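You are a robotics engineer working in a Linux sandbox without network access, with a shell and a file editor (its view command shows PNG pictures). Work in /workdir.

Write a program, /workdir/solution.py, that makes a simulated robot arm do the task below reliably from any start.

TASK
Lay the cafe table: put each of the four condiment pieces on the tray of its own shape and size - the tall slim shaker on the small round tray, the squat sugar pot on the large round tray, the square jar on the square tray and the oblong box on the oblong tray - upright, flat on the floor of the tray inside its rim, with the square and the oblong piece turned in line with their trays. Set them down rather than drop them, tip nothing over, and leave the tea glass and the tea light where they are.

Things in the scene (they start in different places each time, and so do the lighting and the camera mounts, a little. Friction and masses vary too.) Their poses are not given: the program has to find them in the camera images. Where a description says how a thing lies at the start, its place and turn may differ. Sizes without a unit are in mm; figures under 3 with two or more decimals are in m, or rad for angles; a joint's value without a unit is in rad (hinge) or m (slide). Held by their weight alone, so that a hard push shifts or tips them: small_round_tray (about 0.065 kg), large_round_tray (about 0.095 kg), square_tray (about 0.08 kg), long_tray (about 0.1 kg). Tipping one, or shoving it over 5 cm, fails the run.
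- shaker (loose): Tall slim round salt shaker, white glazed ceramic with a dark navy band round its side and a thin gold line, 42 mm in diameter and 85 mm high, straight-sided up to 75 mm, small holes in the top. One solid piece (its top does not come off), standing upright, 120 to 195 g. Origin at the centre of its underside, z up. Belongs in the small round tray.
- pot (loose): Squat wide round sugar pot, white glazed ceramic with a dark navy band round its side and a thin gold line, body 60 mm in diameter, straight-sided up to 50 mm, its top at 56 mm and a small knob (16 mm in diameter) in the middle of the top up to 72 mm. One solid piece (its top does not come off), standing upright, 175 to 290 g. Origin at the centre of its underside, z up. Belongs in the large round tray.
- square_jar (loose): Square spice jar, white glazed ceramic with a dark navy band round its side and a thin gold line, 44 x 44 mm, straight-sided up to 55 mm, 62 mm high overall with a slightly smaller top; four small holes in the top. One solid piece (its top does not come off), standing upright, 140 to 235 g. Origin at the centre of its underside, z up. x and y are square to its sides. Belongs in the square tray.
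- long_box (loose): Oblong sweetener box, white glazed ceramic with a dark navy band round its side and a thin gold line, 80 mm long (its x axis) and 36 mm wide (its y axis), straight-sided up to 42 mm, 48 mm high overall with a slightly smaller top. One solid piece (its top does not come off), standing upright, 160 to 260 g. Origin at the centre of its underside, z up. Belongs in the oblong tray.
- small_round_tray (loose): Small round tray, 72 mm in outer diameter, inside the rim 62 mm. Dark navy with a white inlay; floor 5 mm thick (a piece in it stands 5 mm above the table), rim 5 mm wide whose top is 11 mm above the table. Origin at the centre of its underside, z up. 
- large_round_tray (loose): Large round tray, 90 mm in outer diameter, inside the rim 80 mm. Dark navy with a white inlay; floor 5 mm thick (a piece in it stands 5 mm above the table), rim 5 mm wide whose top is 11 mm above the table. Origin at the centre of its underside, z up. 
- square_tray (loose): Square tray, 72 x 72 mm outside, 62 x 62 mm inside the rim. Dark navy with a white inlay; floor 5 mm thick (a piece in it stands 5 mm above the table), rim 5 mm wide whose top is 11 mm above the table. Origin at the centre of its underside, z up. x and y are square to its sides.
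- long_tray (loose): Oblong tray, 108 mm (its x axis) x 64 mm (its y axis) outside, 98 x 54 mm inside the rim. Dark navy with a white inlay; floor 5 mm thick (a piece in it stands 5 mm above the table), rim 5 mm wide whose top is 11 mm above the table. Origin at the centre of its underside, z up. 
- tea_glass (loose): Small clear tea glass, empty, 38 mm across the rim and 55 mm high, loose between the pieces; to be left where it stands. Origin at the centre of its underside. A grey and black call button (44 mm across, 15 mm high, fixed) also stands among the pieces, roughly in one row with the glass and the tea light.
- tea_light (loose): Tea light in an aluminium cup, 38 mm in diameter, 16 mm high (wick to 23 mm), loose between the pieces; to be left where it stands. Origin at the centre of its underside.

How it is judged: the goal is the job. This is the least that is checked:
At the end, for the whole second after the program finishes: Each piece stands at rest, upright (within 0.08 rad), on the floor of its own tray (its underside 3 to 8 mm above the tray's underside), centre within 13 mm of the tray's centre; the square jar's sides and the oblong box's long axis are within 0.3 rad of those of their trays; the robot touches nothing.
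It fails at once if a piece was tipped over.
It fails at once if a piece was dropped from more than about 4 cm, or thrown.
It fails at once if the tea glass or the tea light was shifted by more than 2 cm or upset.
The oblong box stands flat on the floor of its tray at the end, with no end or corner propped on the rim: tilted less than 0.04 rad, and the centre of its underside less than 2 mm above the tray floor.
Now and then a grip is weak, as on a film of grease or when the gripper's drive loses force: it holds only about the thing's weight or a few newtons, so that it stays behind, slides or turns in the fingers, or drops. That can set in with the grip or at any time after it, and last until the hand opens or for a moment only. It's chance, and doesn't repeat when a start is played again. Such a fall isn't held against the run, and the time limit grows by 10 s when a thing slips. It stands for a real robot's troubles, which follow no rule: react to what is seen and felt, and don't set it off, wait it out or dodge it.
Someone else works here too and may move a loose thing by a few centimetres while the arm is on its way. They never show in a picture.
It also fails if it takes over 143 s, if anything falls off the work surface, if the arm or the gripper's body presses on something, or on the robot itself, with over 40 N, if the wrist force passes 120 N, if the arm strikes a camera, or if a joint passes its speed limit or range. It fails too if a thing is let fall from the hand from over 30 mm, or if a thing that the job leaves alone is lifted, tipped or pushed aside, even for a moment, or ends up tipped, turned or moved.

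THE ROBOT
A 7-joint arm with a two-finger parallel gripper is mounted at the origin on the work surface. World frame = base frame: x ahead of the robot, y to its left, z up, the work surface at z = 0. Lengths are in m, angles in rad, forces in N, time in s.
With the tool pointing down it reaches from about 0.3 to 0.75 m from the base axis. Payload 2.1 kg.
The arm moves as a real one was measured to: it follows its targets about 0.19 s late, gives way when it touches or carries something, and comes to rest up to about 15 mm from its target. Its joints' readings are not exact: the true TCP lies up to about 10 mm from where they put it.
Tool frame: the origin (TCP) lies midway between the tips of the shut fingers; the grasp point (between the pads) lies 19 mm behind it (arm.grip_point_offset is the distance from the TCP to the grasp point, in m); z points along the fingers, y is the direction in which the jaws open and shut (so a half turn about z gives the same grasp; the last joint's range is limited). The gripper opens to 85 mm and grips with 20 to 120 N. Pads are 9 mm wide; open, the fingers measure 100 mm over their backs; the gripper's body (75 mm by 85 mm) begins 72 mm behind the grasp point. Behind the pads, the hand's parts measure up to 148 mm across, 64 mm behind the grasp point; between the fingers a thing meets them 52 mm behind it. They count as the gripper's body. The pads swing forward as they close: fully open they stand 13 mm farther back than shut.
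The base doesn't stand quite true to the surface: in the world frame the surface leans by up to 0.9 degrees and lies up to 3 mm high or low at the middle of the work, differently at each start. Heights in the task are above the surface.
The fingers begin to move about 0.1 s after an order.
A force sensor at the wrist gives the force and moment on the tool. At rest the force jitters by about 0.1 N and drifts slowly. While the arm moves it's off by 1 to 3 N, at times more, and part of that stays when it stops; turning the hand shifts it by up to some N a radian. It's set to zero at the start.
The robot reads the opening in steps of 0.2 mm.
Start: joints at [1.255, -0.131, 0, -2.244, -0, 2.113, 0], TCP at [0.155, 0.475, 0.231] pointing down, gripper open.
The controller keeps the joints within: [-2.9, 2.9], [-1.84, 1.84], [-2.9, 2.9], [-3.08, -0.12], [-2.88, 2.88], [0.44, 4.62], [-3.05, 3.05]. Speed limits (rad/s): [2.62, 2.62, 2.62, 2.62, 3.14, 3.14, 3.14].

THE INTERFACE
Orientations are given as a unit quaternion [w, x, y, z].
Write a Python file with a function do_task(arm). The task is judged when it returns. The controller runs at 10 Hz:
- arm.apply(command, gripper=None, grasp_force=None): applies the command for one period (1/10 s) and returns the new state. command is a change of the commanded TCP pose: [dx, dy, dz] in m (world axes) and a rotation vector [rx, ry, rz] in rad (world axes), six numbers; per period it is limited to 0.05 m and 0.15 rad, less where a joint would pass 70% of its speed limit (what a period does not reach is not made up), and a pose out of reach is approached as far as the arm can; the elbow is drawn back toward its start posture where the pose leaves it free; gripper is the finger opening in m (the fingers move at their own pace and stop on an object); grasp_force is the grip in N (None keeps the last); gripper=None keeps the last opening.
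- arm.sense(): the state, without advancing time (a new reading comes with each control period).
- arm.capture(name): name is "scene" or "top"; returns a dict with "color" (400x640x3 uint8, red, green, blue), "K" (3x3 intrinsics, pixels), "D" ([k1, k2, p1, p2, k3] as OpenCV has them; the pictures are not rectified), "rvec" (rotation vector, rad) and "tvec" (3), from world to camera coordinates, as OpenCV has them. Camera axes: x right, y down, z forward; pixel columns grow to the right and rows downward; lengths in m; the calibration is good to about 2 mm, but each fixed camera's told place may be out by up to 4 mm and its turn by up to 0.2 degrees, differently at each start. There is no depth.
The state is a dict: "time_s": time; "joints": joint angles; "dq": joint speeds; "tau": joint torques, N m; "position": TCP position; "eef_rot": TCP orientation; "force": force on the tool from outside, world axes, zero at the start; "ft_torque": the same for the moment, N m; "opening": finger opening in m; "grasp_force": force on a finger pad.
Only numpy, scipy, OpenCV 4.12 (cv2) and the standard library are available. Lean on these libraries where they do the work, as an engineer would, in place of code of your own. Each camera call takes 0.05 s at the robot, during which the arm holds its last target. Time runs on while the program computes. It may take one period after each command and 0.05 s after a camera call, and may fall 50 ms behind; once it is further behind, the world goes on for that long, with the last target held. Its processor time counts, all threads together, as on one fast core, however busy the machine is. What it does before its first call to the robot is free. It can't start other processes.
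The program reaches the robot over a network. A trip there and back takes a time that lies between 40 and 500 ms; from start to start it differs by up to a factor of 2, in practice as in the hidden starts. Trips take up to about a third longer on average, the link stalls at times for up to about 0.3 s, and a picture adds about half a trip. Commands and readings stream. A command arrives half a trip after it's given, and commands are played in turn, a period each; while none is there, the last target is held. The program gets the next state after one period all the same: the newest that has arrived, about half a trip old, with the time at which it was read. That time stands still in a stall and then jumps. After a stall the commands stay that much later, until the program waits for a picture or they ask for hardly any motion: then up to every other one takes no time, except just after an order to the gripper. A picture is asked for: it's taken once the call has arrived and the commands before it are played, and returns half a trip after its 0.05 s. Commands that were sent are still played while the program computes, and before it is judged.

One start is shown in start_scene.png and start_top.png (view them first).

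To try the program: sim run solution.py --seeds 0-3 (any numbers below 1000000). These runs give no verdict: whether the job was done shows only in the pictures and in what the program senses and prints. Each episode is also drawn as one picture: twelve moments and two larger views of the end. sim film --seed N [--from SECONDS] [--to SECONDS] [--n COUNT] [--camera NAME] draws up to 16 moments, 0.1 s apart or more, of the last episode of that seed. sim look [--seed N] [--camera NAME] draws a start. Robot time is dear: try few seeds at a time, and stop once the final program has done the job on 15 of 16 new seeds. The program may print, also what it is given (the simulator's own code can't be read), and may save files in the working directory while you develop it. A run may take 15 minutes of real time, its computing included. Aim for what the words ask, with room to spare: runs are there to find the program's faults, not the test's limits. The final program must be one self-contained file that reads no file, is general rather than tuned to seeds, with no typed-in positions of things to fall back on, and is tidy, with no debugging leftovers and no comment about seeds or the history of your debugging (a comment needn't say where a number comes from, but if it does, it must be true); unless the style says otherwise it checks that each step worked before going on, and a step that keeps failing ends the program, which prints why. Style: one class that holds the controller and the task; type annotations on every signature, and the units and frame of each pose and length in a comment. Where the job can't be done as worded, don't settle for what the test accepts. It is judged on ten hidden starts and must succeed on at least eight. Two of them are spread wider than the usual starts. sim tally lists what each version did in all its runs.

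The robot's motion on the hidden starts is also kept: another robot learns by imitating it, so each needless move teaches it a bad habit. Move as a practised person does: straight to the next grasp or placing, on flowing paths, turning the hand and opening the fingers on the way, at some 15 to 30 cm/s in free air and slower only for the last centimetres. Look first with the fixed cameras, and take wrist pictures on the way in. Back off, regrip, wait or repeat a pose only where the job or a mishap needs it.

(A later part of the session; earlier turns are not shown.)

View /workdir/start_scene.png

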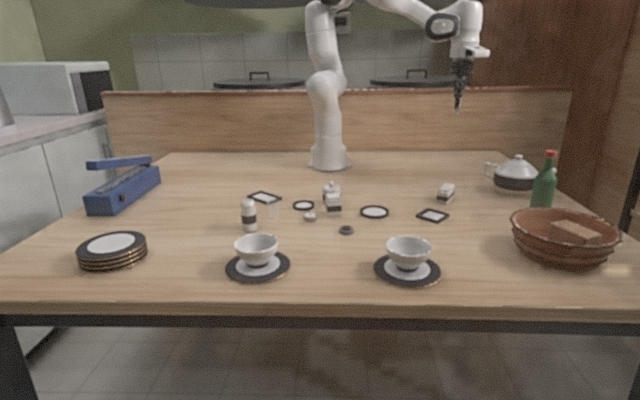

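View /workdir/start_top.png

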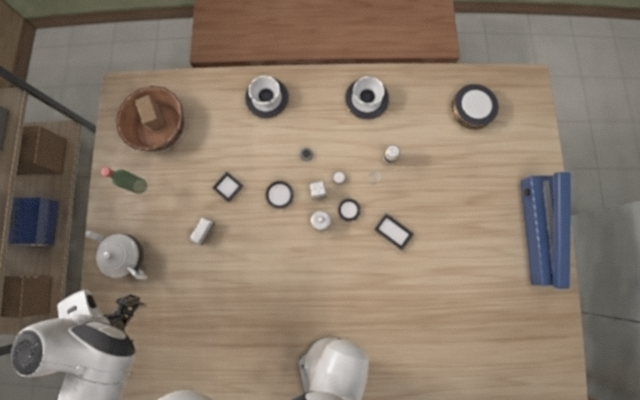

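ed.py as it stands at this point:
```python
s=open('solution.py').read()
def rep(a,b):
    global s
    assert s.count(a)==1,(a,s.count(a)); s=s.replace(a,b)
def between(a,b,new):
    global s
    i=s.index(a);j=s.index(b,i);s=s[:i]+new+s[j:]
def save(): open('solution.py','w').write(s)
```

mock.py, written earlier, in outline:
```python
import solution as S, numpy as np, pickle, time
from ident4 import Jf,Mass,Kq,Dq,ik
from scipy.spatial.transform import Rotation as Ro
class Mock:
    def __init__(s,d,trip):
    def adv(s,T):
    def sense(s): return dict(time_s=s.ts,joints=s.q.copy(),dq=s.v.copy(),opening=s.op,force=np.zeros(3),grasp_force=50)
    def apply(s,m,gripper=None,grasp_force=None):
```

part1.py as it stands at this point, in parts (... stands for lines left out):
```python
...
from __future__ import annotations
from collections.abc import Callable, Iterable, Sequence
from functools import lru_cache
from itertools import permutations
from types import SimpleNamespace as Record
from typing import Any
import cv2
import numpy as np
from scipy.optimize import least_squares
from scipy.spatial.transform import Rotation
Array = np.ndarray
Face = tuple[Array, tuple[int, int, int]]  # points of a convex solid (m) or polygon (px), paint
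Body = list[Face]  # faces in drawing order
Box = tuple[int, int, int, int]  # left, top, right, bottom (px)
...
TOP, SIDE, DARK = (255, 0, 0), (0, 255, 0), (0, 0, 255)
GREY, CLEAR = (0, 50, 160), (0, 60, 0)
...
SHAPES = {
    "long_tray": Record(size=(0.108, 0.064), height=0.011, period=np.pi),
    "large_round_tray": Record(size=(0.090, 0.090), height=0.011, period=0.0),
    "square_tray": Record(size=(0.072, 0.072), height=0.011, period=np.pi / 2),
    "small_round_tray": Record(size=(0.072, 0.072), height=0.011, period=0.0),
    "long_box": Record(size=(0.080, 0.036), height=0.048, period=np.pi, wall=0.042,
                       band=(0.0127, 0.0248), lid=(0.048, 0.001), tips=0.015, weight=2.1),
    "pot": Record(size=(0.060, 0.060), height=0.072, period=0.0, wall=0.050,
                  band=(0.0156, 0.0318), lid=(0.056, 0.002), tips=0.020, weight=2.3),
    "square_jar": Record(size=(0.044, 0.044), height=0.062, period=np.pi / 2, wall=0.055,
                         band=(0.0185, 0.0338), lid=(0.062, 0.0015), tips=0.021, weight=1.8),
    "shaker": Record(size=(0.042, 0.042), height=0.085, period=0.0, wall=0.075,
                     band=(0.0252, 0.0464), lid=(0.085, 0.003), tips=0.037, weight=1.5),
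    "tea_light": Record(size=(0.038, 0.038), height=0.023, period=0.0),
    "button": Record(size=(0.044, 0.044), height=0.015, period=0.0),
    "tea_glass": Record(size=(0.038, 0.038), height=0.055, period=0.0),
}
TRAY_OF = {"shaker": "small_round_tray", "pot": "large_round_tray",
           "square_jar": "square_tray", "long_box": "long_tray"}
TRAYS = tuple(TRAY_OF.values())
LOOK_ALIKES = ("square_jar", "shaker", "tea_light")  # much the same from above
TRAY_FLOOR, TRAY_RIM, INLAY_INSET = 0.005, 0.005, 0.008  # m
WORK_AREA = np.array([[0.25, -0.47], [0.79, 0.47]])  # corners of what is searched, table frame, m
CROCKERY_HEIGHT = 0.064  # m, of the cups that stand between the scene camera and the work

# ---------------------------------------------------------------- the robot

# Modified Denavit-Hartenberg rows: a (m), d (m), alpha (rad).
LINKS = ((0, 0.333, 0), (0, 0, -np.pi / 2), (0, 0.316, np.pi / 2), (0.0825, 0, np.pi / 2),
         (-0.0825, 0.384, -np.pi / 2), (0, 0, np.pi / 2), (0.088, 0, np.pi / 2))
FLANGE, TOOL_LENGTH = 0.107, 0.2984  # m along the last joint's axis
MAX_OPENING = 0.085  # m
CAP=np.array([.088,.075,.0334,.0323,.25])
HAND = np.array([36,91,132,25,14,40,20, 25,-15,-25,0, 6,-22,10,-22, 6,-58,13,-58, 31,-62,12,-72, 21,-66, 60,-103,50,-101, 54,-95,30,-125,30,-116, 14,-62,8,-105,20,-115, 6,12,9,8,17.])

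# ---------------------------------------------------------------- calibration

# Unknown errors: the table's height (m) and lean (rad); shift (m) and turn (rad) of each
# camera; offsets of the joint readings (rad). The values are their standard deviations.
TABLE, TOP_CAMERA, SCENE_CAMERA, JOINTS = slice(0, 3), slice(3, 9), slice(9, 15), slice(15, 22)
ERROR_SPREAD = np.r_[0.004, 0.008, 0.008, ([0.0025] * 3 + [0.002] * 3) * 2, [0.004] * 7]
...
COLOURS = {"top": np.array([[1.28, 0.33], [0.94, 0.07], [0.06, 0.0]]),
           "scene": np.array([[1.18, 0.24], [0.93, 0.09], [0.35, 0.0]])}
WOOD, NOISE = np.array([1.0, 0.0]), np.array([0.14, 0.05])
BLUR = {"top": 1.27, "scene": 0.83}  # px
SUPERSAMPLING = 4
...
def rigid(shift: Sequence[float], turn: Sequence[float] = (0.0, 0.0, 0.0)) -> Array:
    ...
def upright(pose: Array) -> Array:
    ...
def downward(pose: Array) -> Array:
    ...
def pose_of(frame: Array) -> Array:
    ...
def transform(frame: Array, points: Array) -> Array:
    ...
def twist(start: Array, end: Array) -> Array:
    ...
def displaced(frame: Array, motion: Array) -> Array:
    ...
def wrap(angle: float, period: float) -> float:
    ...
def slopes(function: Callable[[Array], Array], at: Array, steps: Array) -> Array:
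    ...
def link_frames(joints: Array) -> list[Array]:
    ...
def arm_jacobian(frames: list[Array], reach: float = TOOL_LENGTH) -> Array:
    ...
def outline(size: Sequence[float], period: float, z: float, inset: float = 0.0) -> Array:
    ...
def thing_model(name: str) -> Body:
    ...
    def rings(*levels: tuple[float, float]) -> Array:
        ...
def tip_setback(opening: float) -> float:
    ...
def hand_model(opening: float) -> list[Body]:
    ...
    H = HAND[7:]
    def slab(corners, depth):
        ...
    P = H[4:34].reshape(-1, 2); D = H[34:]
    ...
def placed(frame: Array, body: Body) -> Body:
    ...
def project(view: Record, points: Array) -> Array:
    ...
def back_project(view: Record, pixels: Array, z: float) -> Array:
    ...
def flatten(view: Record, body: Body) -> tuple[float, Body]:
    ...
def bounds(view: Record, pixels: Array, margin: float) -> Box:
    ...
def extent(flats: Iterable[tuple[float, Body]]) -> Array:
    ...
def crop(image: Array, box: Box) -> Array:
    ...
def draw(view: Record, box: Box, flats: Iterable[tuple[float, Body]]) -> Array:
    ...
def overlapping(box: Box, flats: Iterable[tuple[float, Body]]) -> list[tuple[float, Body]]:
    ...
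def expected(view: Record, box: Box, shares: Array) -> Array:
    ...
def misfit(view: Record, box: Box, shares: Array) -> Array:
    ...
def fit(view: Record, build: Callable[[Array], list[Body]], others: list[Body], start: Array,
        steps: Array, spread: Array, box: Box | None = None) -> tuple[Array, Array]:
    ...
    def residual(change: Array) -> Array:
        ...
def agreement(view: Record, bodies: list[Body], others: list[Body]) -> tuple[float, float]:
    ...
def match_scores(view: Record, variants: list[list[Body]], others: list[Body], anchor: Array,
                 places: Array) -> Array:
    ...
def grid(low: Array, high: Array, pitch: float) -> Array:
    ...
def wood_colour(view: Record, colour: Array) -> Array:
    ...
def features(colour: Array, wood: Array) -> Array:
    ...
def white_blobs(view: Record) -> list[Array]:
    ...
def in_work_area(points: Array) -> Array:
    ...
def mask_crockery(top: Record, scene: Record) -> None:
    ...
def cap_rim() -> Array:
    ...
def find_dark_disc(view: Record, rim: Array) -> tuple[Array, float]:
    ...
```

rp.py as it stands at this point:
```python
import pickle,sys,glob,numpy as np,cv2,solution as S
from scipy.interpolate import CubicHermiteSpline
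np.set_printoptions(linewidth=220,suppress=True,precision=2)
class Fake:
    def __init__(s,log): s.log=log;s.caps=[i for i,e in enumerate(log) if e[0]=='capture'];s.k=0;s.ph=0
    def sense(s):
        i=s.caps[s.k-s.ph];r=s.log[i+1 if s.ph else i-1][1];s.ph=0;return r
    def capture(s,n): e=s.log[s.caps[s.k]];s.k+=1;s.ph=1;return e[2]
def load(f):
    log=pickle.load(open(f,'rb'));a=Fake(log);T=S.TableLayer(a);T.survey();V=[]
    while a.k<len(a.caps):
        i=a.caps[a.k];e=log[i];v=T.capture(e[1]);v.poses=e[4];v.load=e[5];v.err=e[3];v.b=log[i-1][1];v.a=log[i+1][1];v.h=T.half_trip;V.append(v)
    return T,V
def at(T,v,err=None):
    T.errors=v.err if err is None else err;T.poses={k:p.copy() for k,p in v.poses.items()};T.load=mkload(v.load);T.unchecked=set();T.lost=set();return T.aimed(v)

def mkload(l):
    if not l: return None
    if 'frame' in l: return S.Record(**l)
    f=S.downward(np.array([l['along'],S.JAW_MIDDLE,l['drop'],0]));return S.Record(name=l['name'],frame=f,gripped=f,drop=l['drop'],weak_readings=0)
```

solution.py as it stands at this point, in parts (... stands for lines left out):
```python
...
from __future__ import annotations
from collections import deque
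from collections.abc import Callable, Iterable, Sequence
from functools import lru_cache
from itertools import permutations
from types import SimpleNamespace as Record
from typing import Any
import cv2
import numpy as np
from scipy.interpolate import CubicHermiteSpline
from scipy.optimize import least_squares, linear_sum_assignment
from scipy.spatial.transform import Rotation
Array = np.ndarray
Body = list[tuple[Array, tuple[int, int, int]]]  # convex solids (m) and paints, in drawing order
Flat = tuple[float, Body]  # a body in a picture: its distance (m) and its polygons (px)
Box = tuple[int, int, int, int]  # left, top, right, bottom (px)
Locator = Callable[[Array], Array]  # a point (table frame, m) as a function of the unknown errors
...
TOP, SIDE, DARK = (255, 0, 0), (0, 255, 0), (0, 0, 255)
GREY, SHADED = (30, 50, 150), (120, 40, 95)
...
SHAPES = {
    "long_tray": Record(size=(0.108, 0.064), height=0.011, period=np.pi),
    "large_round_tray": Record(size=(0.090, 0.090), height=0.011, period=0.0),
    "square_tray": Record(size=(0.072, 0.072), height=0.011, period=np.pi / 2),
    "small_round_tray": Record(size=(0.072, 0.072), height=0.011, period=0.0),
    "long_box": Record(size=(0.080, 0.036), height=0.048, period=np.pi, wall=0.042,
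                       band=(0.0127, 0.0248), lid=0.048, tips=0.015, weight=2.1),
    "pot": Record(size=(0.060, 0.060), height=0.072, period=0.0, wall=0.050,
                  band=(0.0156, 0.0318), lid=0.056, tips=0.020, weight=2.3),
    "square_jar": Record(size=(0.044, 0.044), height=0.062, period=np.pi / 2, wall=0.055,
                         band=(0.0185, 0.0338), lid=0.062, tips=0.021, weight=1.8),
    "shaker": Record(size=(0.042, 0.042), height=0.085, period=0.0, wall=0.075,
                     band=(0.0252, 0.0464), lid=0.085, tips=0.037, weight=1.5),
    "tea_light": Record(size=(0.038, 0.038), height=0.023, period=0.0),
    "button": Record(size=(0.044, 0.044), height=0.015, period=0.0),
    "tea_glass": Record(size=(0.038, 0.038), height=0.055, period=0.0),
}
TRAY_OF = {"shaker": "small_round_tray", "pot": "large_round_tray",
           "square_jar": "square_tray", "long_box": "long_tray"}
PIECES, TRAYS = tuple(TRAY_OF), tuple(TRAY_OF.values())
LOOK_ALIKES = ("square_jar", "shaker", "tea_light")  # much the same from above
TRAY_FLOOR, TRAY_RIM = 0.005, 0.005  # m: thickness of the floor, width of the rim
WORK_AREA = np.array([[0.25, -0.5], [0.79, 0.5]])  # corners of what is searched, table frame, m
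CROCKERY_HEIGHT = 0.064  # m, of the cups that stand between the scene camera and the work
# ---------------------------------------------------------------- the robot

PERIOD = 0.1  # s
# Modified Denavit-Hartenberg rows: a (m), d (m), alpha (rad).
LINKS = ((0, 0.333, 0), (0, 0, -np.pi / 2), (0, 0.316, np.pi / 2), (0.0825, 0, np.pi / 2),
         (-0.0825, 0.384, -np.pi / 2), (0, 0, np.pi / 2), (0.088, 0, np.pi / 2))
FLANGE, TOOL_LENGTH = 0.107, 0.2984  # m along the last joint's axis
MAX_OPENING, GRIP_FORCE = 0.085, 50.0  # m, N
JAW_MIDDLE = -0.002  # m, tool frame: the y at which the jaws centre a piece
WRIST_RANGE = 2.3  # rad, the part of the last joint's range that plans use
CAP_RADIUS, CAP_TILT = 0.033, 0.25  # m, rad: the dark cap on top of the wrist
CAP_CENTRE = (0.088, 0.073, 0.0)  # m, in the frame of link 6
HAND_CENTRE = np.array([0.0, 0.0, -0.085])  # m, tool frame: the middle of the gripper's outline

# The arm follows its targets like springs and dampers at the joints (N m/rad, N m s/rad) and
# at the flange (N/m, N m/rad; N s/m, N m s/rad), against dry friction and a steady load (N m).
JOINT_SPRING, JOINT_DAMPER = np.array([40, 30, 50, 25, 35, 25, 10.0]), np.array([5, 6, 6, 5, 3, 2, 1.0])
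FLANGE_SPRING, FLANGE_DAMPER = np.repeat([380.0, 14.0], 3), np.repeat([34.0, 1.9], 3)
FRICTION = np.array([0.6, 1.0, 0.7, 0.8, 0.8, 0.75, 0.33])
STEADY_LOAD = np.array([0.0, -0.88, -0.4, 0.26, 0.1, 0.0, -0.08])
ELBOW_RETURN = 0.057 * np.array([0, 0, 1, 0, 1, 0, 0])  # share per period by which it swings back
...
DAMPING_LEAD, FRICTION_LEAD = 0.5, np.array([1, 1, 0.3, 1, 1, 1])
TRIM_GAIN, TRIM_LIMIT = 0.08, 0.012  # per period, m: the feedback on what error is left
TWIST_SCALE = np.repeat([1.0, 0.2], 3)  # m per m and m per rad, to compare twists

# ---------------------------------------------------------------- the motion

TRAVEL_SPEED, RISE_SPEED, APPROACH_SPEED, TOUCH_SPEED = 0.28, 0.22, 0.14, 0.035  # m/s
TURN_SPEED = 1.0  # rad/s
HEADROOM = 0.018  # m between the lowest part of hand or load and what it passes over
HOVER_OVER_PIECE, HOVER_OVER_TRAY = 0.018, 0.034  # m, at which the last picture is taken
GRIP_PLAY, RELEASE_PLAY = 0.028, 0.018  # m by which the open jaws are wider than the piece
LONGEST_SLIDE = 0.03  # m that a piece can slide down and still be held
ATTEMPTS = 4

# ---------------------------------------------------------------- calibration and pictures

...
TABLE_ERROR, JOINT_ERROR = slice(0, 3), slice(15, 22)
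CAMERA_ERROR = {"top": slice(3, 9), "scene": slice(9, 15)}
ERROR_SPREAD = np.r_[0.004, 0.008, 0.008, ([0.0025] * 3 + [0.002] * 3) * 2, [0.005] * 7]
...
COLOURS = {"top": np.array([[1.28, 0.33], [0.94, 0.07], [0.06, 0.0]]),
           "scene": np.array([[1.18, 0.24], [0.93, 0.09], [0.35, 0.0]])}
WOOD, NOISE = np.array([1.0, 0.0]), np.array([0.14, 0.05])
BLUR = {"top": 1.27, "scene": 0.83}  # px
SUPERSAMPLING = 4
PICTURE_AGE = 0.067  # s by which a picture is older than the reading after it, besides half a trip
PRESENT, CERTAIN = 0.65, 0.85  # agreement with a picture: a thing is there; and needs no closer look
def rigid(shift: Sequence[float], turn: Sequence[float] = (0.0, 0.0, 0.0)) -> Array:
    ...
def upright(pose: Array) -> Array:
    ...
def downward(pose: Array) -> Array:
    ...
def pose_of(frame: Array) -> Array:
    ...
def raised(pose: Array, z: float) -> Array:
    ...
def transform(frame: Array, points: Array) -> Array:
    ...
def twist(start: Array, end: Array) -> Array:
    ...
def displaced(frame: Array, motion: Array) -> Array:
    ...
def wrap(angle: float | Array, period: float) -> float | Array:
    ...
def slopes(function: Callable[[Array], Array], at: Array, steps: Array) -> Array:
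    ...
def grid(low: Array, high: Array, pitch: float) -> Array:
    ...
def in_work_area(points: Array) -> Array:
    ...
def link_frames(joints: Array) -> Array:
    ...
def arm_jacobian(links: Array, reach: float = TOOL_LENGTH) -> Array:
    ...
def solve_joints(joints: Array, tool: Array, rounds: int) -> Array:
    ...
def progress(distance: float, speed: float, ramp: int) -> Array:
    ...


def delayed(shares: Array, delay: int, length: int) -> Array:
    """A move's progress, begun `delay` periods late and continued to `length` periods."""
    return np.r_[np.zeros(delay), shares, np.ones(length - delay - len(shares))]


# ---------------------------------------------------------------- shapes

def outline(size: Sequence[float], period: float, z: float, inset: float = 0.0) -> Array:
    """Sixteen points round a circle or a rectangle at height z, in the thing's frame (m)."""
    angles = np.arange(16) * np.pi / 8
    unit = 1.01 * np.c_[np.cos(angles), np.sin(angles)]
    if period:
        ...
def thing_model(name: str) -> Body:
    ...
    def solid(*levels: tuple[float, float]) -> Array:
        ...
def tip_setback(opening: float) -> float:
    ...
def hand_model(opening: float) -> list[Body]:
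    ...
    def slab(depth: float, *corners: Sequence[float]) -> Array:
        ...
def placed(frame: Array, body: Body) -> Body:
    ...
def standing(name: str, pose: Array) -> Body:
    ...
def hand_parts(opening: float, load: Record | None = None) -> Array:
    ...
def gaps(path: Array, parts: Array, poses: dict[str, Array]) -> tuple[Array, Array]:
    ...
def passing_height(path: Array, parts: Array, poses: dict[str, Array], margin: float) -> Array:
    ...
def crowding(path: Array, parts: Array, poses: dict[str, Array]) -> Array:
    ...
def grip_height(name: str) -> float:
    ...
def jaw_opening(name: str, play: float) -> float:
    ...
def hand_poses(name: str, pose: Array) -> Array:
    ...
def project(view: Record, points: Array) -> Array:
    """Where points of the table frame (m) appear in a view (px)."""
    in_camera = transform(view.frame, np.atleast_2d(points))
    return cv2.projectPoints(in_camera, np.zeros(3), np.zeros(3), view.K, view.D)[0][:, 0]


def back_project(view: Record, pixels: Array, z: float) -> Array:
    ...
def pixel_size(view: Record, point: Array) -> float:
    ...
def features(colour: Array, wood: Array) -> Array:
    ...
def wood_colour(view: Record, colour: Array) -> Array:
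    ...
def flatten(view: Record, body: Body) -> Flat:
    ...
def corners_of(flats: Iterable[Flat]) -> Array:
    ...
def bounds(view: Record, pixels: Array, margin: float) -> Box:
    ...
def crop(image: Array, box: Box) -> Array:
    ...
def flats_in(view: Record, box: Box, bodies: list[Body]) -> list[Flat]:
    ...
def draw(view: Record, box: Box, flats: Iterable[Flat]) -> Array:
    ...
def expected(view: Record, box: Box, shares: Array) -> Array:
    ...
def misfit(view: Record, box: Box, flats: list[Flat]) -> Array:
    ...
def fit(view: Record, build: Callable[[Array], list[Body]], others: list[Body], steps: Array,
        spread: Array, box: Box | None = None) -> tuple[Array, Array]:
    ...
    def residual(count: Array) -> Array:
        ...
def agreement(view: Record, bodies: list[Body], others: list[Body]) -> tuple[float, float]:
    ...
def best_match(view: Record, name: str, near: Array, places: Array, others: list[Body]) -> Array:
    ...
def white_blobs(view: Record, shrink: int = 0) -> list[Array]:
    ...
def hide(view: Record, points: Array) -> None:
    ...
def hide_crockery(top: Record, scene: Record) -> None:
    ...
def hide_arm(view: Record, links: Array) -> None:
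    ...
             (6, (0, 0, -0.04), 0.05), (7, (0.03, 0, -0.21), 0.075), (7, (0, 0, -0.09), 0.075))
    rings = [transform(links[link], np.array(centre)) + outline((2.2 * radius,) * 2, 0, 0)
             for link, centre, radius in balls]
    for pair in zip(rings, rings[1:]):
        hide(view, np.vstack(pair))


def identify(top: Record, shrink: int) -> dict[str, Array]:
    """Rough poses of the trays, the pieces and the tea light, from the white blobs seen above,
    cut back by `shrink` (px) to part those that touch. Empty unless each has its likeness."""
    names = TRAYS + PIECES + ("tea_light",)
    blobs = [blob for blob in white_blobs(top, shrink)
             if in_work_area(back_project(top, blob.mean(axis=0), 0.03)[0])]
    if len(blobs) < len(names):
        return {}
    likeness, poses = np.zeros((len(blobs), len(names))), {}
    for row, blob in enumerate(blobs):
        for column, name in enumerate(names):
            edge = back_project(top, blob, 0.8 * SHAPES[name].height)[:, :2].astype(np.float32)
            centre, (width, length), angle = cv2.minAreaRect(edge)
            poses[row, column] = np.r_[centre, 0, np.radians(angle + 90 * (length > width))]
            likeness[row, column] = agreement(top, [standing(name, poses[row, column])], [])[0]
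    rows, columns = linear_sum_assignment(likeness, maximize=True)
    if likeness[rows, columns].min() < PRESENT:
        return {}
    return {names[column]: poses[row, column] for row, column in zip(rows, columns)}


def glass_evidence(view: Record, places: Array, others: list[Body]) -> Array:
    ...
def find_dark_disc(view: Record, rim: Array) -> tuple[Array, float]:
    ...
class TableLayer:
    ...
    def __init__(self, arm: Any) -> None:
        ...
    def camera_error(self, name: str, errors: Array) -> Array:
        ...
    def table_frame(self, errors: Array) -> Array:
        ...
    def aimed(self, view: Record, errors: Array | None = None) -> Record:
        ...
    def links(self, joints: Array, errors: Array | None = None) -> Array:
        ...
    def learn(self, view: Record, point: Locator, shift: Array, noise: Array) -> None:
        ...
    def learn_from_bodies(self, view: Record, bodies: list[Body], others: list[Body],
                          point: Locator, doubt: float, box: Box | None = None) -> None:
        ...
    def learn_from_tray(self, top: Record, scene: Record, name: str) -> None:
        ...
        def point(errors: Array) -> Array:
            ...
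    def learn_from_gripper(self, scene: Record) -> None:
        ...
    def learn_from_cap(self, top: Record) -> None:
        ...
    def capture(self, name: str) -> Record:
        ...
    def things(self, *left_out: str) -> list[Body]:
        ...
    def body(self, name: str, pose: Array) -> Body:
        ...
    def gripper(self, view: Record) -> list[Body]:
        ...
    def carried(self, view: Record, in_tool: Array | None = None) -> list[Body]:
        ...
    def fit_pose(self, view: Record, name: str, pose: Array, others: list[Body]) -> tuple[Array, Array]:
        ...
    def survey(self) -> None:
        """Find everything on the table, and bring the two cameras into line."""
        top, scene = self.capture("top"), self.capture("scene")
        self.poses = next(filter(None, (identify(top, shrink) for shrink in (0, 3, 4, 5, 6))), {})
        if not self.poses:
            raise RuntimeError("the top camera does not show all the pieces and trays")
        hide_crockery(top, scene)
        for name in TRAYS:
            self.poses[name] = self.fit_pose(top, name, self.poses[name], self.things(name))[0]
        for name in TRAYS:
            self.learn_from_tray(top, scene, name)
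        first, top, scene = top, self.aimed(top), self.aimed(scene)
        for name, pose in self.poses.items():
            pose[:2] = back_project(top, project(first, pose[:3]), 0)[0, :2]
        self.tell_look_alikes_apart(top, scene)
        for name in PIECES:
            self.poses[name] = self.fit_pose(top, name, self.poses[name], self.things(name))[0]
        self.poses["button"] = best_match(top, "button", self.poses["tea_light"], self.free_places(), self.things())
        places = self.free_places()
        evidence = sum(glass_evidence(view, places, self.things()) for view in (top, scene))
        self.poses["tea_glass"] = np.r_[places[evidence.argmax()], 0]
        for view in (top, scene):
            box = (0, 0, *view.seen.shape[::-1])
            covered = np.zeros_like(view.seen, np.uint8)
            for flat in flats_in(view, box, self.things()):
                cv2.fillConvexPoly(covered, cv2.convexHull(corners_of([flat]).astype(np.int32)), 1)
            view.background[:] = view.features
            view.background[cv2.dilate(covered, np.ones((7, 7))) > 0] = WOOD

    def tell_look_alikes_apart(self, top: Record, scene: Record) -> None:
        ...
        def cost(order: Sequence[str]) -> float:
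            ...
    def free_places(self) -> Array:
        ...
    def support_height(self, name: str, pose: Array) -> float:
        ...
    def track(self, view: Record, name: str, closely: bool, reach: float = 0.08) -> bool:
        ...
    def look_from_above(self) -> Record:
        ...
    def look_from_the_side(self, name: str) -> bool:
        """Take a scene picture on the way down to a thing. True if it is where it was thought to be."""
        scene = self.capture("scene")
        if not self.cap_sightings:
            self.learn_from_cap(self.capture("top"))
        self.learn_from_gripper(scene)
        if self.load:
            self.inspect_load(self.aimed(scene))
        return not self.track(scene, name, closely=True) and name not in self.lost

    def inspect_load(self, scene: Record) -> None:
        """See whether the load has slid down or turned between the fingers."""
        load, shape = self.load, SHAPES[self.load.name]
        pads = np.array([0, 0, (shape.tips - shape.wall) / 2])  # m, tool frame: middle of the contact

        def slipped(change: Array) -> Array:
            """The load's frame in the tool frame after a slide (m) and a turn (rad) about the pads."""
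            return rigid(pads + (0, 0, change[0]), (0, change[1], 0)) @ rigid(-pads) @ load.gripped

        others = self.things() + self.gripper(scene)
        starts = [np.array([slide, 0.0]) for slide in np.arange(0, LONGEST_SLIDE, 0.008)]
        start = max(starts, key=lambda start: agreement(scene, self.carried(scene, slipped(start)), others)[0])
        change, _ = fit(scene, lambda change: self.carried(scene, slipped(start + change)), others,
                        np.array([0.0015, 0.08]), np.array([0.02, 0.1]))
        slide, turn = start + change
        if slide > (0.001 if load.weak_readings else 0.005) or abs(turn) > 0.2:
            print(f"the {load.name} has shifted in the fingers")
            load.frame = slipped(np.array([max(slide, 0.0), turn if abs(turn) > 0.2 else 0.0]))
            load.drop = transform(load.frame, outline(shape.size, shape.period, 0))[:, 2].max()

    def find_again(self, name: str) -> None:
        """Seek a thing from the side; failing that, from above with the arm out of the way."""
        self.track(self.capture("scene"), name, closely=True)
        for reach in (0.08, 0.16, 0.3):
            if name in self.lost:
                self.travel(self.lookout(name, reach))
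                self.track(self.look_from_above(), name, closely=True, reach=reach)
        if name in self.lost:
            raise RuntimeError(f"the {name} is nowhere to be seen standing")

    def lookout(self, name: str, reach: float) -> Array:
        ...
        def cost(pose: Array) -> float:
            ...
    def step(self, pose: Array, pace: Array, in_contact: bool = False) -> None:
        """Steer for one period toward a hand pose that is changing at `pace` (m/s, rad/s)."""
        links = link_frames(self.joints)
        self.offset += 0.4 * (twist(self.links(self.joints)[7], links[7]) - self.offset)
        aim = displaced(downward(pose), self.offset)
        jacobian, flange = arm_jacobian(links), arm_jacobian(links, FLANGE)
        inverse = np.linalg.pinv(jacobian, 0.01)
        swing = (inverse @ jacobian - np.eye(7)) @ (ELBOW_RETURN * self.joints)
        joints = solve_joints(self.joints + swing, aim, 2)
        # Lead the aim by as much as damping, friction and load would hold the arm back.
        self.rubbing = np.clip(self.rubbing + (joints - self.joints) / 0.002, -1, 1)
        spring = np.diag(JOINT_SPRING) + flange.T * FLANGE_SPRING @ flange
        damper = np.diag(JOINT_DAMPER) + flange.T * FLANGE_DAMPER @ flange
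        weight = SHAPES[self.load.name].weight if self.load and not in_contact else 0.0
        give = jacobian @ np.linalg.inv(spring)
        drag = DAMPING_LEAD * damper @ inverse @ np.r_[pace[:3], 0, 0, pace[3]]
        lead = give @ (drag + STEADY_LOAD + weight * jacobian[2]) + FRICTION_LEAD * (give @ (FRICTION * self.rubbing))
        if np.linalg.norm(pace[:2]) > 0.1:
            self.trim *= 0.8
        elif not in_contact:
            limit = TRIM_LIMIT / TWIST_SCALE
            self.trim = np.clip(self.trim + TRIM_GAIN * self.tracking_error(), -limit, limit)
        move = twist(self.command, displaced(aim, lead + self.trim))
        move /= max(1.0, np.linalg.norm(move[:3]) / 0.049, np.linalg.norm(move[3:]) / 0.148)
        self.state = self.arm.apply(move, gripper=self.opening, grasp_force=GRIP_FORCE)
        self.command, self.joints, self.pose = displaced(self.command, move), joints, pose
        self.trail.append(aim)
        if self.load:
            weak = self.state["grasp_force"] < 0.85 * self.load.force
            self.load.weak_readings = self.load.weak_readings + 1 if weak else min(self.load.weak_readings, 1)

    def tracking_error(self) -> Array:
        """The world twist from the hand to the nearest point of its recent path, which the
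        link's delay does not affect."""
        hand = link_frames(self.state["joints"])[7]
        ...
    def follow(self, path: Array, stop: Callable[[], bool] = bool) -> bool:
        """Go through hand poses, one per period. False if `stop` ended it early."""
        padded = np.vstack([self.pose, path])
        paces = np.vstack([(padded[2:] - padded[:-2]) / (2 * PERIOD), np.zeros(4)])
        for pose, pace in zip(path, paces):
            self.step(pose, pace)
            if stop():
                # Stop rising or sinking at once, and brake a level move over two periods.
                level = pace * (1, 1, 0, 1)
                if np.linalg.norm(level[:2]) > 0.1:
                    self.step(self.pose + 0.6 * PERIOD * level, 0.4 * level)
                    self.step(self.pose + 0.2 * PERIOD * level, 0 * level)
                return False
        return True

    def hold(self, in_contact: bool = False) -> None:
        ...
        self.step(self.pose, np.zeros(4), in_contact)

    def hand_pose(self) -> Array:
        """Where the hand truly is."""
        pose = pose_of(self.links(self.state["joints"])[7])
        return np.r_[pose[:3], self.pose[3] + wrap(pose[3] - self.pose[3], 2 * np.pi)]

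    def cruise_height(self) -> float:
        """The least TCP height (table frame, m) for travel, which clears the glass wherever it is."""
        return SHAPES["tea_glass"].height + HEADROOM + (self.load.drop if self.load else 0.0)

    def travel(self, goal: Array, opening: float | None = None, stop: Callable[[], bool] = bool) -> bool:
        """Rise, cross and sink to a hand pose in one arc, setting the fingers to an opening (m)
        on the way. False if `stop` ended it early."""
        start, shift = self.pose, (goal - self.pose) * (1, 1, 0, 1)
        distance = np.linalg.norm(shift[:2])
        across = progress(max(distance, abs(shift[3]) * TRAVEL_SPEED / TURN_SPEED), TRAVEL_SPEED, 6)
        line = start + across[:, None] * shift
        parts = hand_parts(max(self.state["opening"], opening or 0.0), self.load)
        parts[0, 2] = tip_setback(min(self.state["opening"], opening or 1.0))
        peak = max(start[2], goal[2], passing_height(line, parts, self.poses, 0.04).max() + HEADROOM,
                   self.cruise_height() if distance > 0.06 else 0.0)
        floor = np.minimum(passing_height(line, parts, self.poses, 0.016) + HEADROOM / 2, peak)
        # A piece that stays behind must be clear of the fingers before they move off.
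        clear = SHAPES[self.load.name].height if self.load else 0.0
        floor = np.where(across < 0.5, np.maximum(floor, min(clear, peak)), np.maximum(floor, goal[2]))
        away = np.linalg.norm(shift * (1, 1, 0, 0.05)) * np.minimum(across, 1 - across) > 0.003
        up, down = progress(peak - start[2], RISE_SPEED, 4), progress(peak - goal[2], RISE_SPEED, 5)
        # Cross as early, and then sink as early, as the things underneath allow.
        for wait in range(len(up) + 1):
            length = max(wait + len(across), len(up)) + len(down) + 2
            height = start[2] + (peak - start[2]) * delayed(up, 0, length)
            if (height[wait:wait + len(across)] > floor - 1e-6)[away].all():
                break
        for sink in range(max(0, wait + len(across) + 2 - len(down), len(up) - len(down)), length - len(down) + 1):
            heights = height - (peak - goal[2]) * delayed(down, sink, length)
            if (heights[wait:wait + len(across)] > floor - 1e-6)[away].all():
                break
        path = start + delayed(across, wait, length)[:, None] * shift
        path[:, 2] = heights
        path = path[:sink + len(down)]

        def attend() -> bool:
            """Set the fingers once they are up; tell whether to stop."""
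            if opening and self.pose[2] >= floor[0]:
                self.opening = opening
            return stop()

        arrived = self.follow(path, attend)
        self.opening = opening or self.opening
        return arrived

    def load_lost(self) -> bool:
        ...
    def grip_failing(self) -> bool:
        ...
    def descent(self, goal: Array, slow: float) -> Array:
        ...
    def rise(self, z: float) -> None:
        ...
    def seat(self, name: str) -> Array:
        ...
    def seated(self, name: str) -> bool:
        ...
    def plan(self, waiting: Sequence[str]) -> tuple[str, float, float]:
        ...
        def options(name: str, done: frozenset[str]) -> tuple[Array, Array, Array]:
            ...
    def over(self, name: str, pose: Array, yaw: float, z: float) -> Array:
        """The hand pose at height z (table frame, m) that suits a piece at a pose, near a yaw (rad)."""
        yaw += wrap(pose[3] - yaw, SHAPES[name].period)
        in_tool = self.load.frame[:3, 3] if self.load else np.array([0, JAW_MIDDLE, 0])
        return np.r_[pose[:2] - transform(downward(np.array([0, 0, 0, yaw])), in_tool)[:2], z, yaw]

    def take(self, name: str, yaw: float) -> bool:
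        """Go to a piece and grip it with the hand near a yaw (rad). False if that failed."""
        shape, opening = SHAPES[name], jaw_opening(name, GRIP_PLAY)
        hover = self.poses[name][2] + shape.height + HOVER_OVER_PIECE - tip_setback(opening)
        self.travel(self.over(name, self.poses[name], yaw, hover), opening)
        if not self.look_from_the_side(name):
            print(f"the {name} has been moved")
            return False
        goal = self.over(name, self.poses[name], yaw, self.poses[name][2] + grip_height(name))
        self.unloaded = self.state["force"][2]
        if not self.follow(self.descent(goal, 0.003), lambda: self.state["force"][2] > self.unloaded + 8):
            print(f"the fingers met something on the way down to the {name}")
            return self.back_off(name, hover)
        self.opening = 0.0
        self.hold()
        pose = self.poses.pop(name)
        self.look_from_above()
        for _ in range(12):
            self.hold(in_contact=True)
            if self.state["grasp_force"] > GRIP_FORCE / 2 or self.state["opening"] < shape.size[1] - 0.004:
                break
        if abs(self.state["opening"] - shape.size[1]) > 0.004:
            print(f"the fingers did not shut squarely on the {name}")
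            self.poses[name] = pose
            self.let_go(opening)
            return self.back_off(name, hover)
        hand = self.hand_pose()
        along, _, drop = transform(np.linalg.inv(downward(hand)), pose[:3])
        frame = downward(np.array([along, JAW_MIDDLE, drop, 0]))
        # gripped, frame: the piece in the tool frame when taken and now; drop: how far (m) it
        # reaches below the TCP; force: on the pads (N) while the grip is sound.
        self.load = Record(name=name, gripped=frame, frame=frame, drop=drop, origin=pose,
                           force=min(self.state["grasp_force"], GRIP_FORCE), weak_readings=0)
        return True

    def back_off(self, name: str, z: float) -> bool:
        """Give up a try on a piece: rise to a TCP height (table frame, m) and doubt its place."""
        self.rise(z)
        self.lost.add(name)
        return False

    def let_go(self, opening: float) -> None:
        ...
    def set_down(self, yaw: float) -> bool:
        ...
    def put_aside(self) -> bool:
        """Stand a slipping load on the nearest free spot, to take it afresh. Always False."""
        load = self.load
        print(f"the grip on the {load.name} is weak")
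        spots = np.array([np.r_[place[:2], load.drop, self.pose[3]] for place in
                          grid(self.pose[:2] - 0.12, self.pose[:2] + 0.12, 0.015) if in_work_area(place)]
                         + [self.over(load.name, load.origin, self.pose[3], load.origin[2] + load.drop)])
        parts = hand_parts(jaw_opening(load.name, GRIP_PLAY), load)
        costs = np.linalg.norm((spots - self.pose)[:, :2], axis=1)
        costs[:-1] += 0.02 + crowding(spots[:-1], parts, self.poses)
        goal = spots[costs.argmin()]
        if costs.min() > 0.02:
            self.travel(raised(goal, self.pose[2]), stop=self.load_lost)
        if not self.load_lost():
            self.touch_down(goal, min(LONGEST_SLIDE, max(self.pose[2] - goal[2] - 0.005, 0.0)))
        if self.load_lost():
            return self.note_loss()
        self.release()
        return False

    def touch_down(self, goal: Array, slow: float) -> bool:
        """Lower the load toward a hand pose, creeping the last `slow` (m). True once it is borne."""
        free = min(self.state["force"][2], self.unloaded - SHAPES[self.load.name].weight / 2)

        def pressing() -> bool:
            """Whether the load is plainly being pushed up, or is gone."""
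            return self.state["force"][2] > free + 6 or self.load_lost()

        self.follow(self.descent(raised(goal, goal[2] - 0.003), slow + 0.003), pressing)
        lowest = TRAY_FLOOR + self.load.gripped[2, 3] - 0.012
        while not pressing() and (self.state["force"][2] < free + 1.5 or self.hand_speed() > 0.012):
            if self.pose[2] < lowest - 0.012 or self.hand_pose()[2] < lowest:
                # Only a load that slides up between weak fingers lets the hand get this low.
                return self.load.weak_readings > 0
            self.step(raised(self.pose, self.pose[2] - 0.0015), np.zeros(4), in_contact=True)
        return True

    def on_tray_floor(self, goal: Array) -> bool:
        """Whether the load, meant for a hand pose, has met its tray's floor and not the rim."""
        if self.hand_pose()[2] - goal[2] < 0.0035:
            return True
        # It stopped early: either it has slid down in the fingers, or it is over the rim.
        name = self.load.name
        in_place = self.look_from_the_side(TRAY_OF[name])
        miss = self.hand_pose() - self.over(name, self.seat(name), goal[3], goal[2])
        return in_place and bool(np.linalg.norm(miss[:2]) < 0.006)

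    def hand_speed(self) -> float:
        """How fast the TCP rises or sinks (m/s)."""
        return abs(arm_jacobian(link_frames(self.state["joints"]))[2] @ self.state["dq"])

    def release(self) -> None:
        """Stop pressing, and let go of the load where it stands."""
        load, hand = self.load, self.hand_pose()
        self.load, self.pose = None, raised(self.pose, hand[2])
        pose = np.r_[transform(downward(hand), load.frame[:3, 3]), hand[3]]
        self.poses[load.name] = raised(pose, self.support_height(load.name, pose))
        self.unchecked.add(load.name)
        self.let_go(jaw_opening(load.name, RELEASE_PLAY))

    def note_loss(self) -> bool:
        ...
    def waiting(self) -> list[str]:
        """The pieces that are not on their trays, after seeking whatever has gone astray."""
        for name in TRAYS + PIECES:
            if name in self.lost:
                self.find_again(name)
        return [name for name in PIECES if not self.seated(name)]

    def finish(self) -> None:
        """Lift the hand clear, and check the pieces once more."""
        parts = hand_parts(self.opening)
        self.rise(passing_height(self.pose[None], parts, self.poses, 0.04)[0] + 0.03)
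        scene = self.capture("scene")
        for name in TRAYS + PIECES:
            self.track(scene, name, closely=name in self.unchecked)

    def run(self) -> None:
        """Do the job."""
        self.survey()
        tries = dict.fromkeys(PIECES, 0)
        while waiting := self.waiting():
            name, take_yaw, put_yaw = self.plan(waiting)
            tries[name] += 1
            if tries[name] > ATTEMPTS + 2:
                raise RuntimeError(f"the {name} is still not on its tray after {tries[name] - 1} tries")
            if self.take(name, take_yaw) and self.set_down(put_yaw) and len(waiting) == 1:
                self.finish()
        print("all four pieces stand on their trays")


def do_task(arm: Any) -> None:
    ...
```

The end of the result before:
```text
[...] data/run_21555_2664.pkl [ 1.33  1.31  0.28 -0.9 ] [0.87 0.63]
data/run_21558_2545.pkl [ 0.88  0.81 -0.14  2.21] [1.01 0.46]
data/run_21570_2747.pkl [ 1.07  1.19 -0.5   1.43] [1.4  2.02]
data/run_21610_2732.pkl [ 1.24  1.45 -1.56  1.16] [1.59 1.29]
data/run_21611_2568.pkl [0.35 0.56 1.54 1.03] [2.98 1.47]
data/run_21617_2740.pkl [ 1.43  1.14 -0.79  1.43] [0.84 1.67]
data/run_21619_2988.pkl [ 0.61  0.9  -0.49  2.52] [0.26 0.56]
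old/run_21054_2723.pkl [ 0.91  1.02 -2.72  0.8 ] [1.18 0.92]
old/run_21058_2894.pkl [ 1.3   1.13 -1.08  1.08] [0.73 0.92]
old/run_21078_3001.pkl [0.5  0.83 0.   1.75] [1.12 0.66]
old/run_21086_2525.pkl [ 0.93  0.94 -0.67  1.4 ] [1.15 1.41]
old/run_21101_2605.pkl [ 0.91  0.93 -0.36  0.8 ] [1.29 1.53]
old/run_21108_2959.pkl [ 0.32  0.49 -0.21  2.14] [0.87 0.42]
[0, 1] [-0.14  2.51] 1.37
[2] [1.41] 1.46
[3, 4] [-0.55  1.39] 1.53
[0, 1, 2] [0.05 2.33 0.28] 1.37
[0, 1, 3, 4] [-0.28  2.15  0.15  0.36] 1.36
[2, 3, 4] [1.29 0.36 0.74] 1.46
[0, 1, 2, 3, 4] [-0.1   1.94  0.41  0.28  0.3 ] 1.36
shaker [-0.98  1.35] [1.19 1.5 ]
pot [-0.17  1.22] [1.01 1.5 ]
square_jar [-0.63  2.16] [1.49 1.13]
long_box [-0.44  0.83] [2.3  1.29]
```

```bash
cd /workdir; cat > bias2.py <<'E'
from rp import *
from multiprocessing import Pool
def one(f):
    T,V=load(f);O=[];P=[]
    for v in V[:-1]:
        e=T.errors;w=at(T,v,e);(T.learn_from_cap if v.name=='top' else T.learn_from_gripper)(w)
    fin=T.errors;N0=S.NOISE.copy()
    for v in V[:-1]:
        if v.name!='scene': continue
        w=at(T,v,fin);L=T.links(v.joints)[7];ax=w.frame[:2,:3];r=[S.pose_of(L)[3],L[1,3],bool(v.load)]
        for z0,z1 in ((-.19,-.14),(-.135,-.1),(-.1,-.065),(-.055,-.02)):
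            span=np.array([[0,0,z0],[0,0,z1]]);u=S.project(w,S.transform(L,span));box=(int(u[:,0].min()-30),int(u[0,1]),int(u[:,0].max()+30),int(u[1,1]))
            c,_=S.fit(w,lambda c:[S.placed(S.rigid(c[0]*ax[0]),b) for b in T.gripper(w)],T.things()+T.carried(w),np.array([.0012]),np.array([.03]),box);r.append(c[0]*1e3)
        O.append(r)
        if not v.load:
          for n in S.PIECES+S.TRAYS:
            if n in T.poses and T.poses[n][2]==0 and S.agreement(w,[T.body(n,T.poses[n])],T.things(n)+T.gripper(w))[1]>.9:
                q=[n in S.TRAYS]
                for k in ([1,100],[100,1]):
                    S.NOISE=N0*k;q.append(1e3*(T.fit_pose(w,n,T.poses[n],T.things(n)+T.gripper(w))[0]-T.poses[n])[1])
                S.NOISE=N0;P.append(q)
    return O,P
if __name__=='__main__':
    R=Pool(4).map(one,sorted(glob.glob('data/run_*.pkl')+glob.glob('old/run_21*')));A=np.vstack([r[0] for r in R]);P=np.vstack([r[1] for r in R])
    for lo,hi in ((-2,.4),(.4,.9),(.9,1.3),(1.3,3)):
        B=A[(A[:,0]>lo)&(A[:,0]<hi)];print(lo,hi,len(B),np.median(B[:,3:],0),B[:,3:].std(0))
    for k in (0,1): print(k,np.median(P[P[:,0]==k,1:],0),P[P[:,0]==k,1:].std(0))
E
OPENBLAS_NUM_THREADS=1 python bias2.py
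```

```text
-2 0.4 23 [-0.15  0.    0.31  0.62] [0.94 0.62 0.35 1.03]
0.4 0.9 37 [-0.05 -0.11  0.18  0.31] [0.75 0.42 0.43 0.92]
0.9 1.3 31 [ 0.   -0.31 -0.01 -0.06] [0.58 0.71 0.43 0.86]
1.3 3 40 [0. 0. 0. 0.] [0.75 0.8  0.45 0.64]
0 [-1.55  0.55] [2.1  2.27]
1 [-0.15  0.12] [0.42 0.69]
```

```bash
cd /workdir; python - <<'E'
from ed import *
rep("JAW_MIDDLE = -0.002  # m, tool frame: the y at which the jaws centre a piece\n","SPEED_LIMITS = np.array([2.62] * 4 + [3.14] * 3)  # rad/s\n")
rep("MAX_OPENING, GRIP_FORCE = 0.085, 50.0  # m, N","MAX_OPENING = 0.085  # m\nGRIP_FORCE, FIRM_GRIP = 50.0, 41.0  # N: as ordered; the least that the pads read in a sound grip")
rep("np.array([0, JAW_MIDDLE, 0])","np.zeros(3)")
rep("[along, JAW_MIDDLE, drop, 0]","[along, 0, drop, 0]")
rep("TURN_SPEED = 1.0  # rad/s\n","TURN_SPEED = 1.0  # rad/s\nBASE_BERTH = 0.42  # m from the base's axis; nearer than this the elbow swings wide\n")
rep("# ---------------------------------------------------------------- shapes",'''def route(start: Array, goal: Array, shares: Array) -> Array:
    """Poses at shares of the way between two: straight, but bent round the base if need be."""
    ends = np.array([start[0] + 1j * start[1], goal[0] + 1j * goal[1]])

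    def curve(share: Array, bend: float) -> Array:
        """Points x + iy (table frame, m) between the straight line and the arc about the base."""
        return (1 - bend) * (ends[0] + share * (ends[1] - ends[0])) + bend * ends[0] * (ends[1] / ends[0]) ** share

    berth = min(BASE_BERTH, *np.abs(ends)) - 0.01
    bend = next(bend for bend in np.linspace(0, 1, 11) if np.abs(curve(np.linspace(0, 1, 21), bend)).min() > berth)
    poses, points = start + shares[:, None] * (goal - start), curve(shares, bend)
    return np.c_[points.real, points.imag, poses[:, 2:]]


# ---------------------------------------------------------------- shapes''')
between("        start, shift = self.pose, (goal - self.pose) * (1, 1, 0, 1)\n        distance","        parts = hand_parts(max(",'''        start, turn = self.pose, abs(goal[3] - self.pose[3])
        distance = np.linalg.norm(np.diff(route(start, goal, np.linspace(0, 1, 11))[:, :2], axis=0), axis=1).sum()
        across = progress(max(distance, turn * TRAVEL_SPEED / TURN_SPEED), TRAVEL_SPEED, 6)
        line = route(start, goal, across)
''')
rep("self.poses, 0.016) + HEADROOM / 2","self.poses, 0.024) + HEADROOM / 2")
rep("away = np.linalg.norm(shift * (1, 1, 0, 0.05)) * np","away = (distance + 0.05 * turn) * np")
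rep("path = start + delayed(across, wait, length)[:, None] * shift\n        path[:, 2] = heights","path = route(start, goal, delayed(across, wait, length))\n        path[:, 2] = heights")
rep('''        move /= max(1.0, np.linalg.norm(move[:3]) / 0.049, np.linalg.norm(move[3:]) / 0.148)
''','''        # Ask for no more than a period can do, so that the commanded pose stays known.
        rates = np.linalg.pinv(arm_jacobian(link_frames(self.state["joints"])), 0.01) @ move / PERIOD
        move /= max(1.0, np.linalg.norm(move[:3]) / 0.049, np.linalg.norm(move[3:]) / 0.148,
                    np.max(np.abs(rates) / SPEED_LIMITS) / 0.6)
''')
rep('''            weak = self.state["grasp_force"] < 0.85 * self.load.force
''','''            weak = self.state["grasp_force"] < FIRM_GRIP
''')
rep('''        self.learn_from_gripper(scene)
        if self.load:''','''        self.learn_from_gripper(scene)
        miss = twist(link_frames(self.state["joints"])[7], self.trail[-1])
        if np.linalg.norm(miss[:2]) > 0.009 and np.linalg.norm(self.hand_velocity()) < 0.015:
            # The arm has come to rest well off its path: part of a command was not carried out.
            self.command = displaced(self.command, -miss)
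        if self.load:''')
between("    def hand_speed","    def release",'')
rep("    def cruise_height",'''    def hand_velocity(self) -> Array:
        """The TCP's velocity (world frame, m/s)."""
        return arm_jacobian(link_frames(self.state["joints"]))[:3] @ self.state["dq"]

    def cruise_height''')
between("        others = self.things() + self.gripper(scene)\n        starts","    def find_again",'''        def likeness(change: Array) -> float:
            """How well the picture bears out a slide and a turn."""
            return agreement(scene, self.carried(scene, slipped(change)), others)[0]

        others = self.things() + self.gripper(scene)
        start = max((np.array([slide, 0.0]) for slide in np.arange(0, LONGEST_SLIDE, 0.007)), key=likeness)
        if not start.any() and not load.weak_readings and likeness(start) > PRESENT:
            return
        change = start + fit(scene, lambda change: self.carried(scene, slipped(start + change)), others,
                             np.array([0.0015, 0.08]), np.array([0.02, 0.1]))[0]
        if likeness(change) < likeness(change * (1, 0)) + 0.1:
            change[1] = 0.0
        if change[0] > (0.001 if load.weak_readings else 0.005) or change[1]:
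            print(f"the {load.name} has shifted in the fingers")
            load.frame = slipped(np.maximum(change, (0, -np.inf)))
            load.drop = transform(load.frame, outline(shape.size, shape.period, 0))[:, 2].max()

''')
between("        self.opening = 0.0\n        self.hold()","        hand = self.hand_pose()\n        along",'''        pose = self.poses.pop(name)
        if not self.grip(name):
            self.poses[name] = pose
            return self.back_off(name, hover)
''')
between("        # gripped, frame: the piece","        return True\n\n    def back_off",'''        # gripped, frame: the piece in the tool frame when taken and now; drop: how far (m) it
        # reaches below the TCP; origin: its pose when taken; weak_readings: the low pad forces
        # read in a row, which stays at 1 once there has been one.
        self.load = Record(name=name, gripped=frame, frame=frame, drop=drop, origin=pose, weak_readings=0)
''')
rep("    def back_off",'''    def grip(self, name: str) -> bool:
        """Shut the fingers on a piece, looking over the table meanwhile; afresh if the grip is
        weak. False, with the fingers open again, if they do not hold it."""
        width = SHAPES[name].size[1]
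        for _ in range(2):
            self.opening = 0.0
            self.hold()
            self.look_from_above()
            touching: set[float] = set()  # times (s) of the readings with the jaws at the piece
            for _ in range(12):
                self.hold(in_contact=True)
                if self.state["opening"] < width + 0.003:
                    touching.add(self.state["time_s"])
                if self.state["grasp_force"] > FIRM_GRIP or len(touching) > 3:
                    break
            square = abs(self.state["opening"] - width) < 0.004
            if square and self.state["grasp_force"] > FIRM_GRIP:
                return True
            print(f"the grip on the {name} is {'weak' if square else 'askew'}")
            self.let_go(jaw_opening(name, GRIP_PLAY))
            if not square:
                break
        return False

    def back_off''')
between('        free = min(self.state["force"][2]',"    def on_tray_floor",'''        weight = SHAPES[self.load.name].weight
        hanging = np.clip(self.state["force"][2], self.unloaded - 1.4 * weight, self.unloaded - 0.6 * weight)

        def support() -> float:
            """The upward force (N) that has come on since the load hung free."""
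            return self.state["force"][2] - hanging

        self.follow(self.descent(raised(goal, goal[2] - 0.003), slow + 0.003),
                    lambda: support() > 6 or self.load_lost())
        lowest = self.load.gripped[2, 3] - 0.007
        for _ in range(40):
            # The force is unsure while the arm moves, so an early touch must be a plain one, at rest.
            z = self.hand_pose()[2]
            if support() > (3.0 if z > goal[2] + 0.004 else 1.5) and abs(self.hand_velocity()[2]) < 0.012:
                return True
            if self.load_lost() or z < lowest:
                break
            self.step(raised(self.pose, self.pose[2] - 0.0015 * (support() < 4)), np.zeros(4), in_contact=True)
        # Between weak fingers a load that stands may slide up instead of pushing back.
        return self.hand_pose()[2] < goal[2] and self.load.weak_readings > 0

''')
rep('''        if not self.load_lost():
            self.touch_down(goal, min(LONGEST_SLIDE, max(self.pose[2] - goal[2] - 0.005, 0.0)))
        if self.load_lost():
            return self.note_loss()
''','''        slow = np.clip(self.pose[2] - goal[2] - 0.005, 0.0, LONGEST_SLIDE)
        borne = not self.load_lost() and self.touch_down(goal, slow)
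        if self.load_lost():
            return self.note_loss()
        if not borne:
            raise RuntimeError(f"the {load.name} found nothing to stand on")
''')
rep('''    def finish(self) -> None:
        """Lift the hand clear, and check the pieces once more."""''','''    def finish(self) -> list[str]:
        """Lift the hand clear and look once more. Returns the pieces that are still not in place."""''')
rep("closely=name in self.unchecked)\n","closely=name in self.unchecked)\n        return self.waiting()\n")
rep("while waiting := self.waiting():","while waiting := self.waiting() or self.finish():")
rep('''            if self.take(name, take_yaw) and self.set_down(put_yaw) and len(waiting) == 1:
                self.finish()
''','''            if self.take(name, take_yaw):
                self.set_down(put_yaw)
''')
between("def identify","    if len(blobs) < len(names)",'''def identify(top: Record, shrinks: Sequence[int]) -> dict[str, Array]:
    """Rough poses of the trays, the pieces and the tea light, from the white blobs seen above,
    cut back by each of `shrinks` (px) to part those that touch. Empty unless all are found."""
    names, blobs, centres = TRAYS + PIECES + ("tea_light",), [], []
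    for blob in (blob for shrink in shrinks for blob in white_blobs(top, shrink)):
        centre = back_project(top, np.array(cv2.minAreaRect(blob)[0]), 0.04)[0]
        if in_work_area(centre) and all(np.linalg.norm(centre - other) > 0.015 for other in centres):
            blobs.append(blob)
            centres.append(centre)
''')
rep("next(filter(None, (identify(top, shrink) for shrink in (0, 3, 4, 5, 6))), {})","identify(top, [0]) or identify(top, [0, 3, 4, 5, 6])")
save()
E
sed -i 's/S.JAW_MIDDLE/0/' rp.py
cat > il.py <<'E'
from rp import *
from multiprocessing import Pool
def one(f):
    T,V=load(f);O=[]
    for v in V:
        if v.name=='scene' and v.load:
            w=at(T,v);T.learn_from_gripper(w);w=T.aimed(v);L=T.load;L.frame=L.gripped;L.weak_readings=0;g=L.gripped.copy();a=S.agreement(w,T.carried(w),T.things()+T.gripper(w))[0];r=[]
            S.print=lambda *a:None
            for sl,wk in ((0,0),(0,1),(.008,1),(.015,0),(.024,1)):
                L.gripped=L.frame=S.rigid((0,0,-sl))@g;L.drop=L.frame[2,3];L.weak_readings=wk;T.inspect_load(w);r+=[(L.drop-g[2,3])*1e3,(L.frame[0,3]-g[0,3])*1e3]
            O.append([a]+r)
    return O
if __name__=='__main__':
    A=np.vstack(Pool(4).map(one,sorted(glob.glob('data/run_*.pkl')+glob.glob('old/run_21*'))));print(np.percentile(A,[0,5,50,95,100],axis=0))
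E
export OPENBLAS_NUM_THREADS=1; python il.py; python syn.py | tail -3
cat > mock3.py <<'E'
from mock import *
from multiprocessing import Pool
np.set_printoptions(linewidth=200,suppress=True,precision=2)
d=pickle.load(open('data/start0.pkl','rb'));t0=S.TableLayer(Mock(d,.12));t0.survey()
def ev(k):
    rs=np.random.RandomState(k);m=Mock(d,.12);t=S.TableLayer(m);t.cameras,t.errors,t.poses=t0.cameras,t0.errors,{'button':t0.poses['button']};Q=[];V=[];E=[]
    o=m.apply
    def ap(*a,**k): q=m.qc.copy();r=o(*a,**k);Q.append(m.qc);V.append(np.abs(m.qc-q)*10/S.SPEED_LIMITS);return r
    m.apply=ap
    for i in range(8):
        p=np.r_[rs.choice([.31,.35,.5,.72]),rs.choice([-.44,-.3,0,.3,.44]),0,rs.uniform(-3,3)];p[:2]*=min(1,.77/np.hypot(*p[:2]))
        H=S.hand_poses('long_box',p);g=H[np.abs(H[:,3]-t.pose[3]).argmin()];t.travel(S.raised(g,.06));m.capture('top');t.follow(t.descent(g,.003));t.hold();m.capture('top');t.hold();E.append((t.hand_pose()-g)[:3]*1e3)
    return np.r_[np.max(V),np.min(Q,0),np.max(Q,0),np.abs(E).max(0)]
if __name__=='__main__':
    A=np.array(Pool(4).map(ev,range(24)));print(A[:,0]);print(A[:,1:8].min(0),A[:,8:15].max(0),A[:,15:].max(0))
E
python mock3.py
```

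```text
[[ 0.51  0.    0.    0.    0.   -8.    0.   -8.32  0.   -8.08 -2.46]
 [ 0.7   0.    0.    0.    0.   -5.27  0.   -5.28  0.   -5.48  0.  ]
 [ 0.79  0.    0.    0.    0.   -2.37  0.   -2.74  0.   -2.92  0.  ]
 [ 0.86  0.    0.    0.25  0.    0.35  0.   -0.09  0.    0.03  0.  ]
 [ 0.89  0.    0.    2.37  0.    1.89  0.    1.94  0.    1.98  0.  ]]
data/start10.pkl 0.41 [0.97 0.98 0.97 0.97 0.97 0.96 0.96 0.97 0.95] 0.0013 [0.48 0.14]
data/start11.pkl 0.39 [0.97 0.97 0.97 0.97 0.93 0.95 0.96 0.97 0.95] 0.0015 [0.56 0.15]

[0.44 0.48 0.48 0.57 0.39 0.43 0.48 0.42 0.51 0.57 0.46 0.53 0.5  0.52 0.48 0.48 0.49 0.45 0.52 0.48 0.57 0.45 0.57 0.47]
[-1.   -0.76 -0.9  -3.03 -0.45  1.88 -2.56] [ 1.25  1.01  0.56 -1.04  0.42  2.84  2.35] [6.81 4.1  3.64]
```

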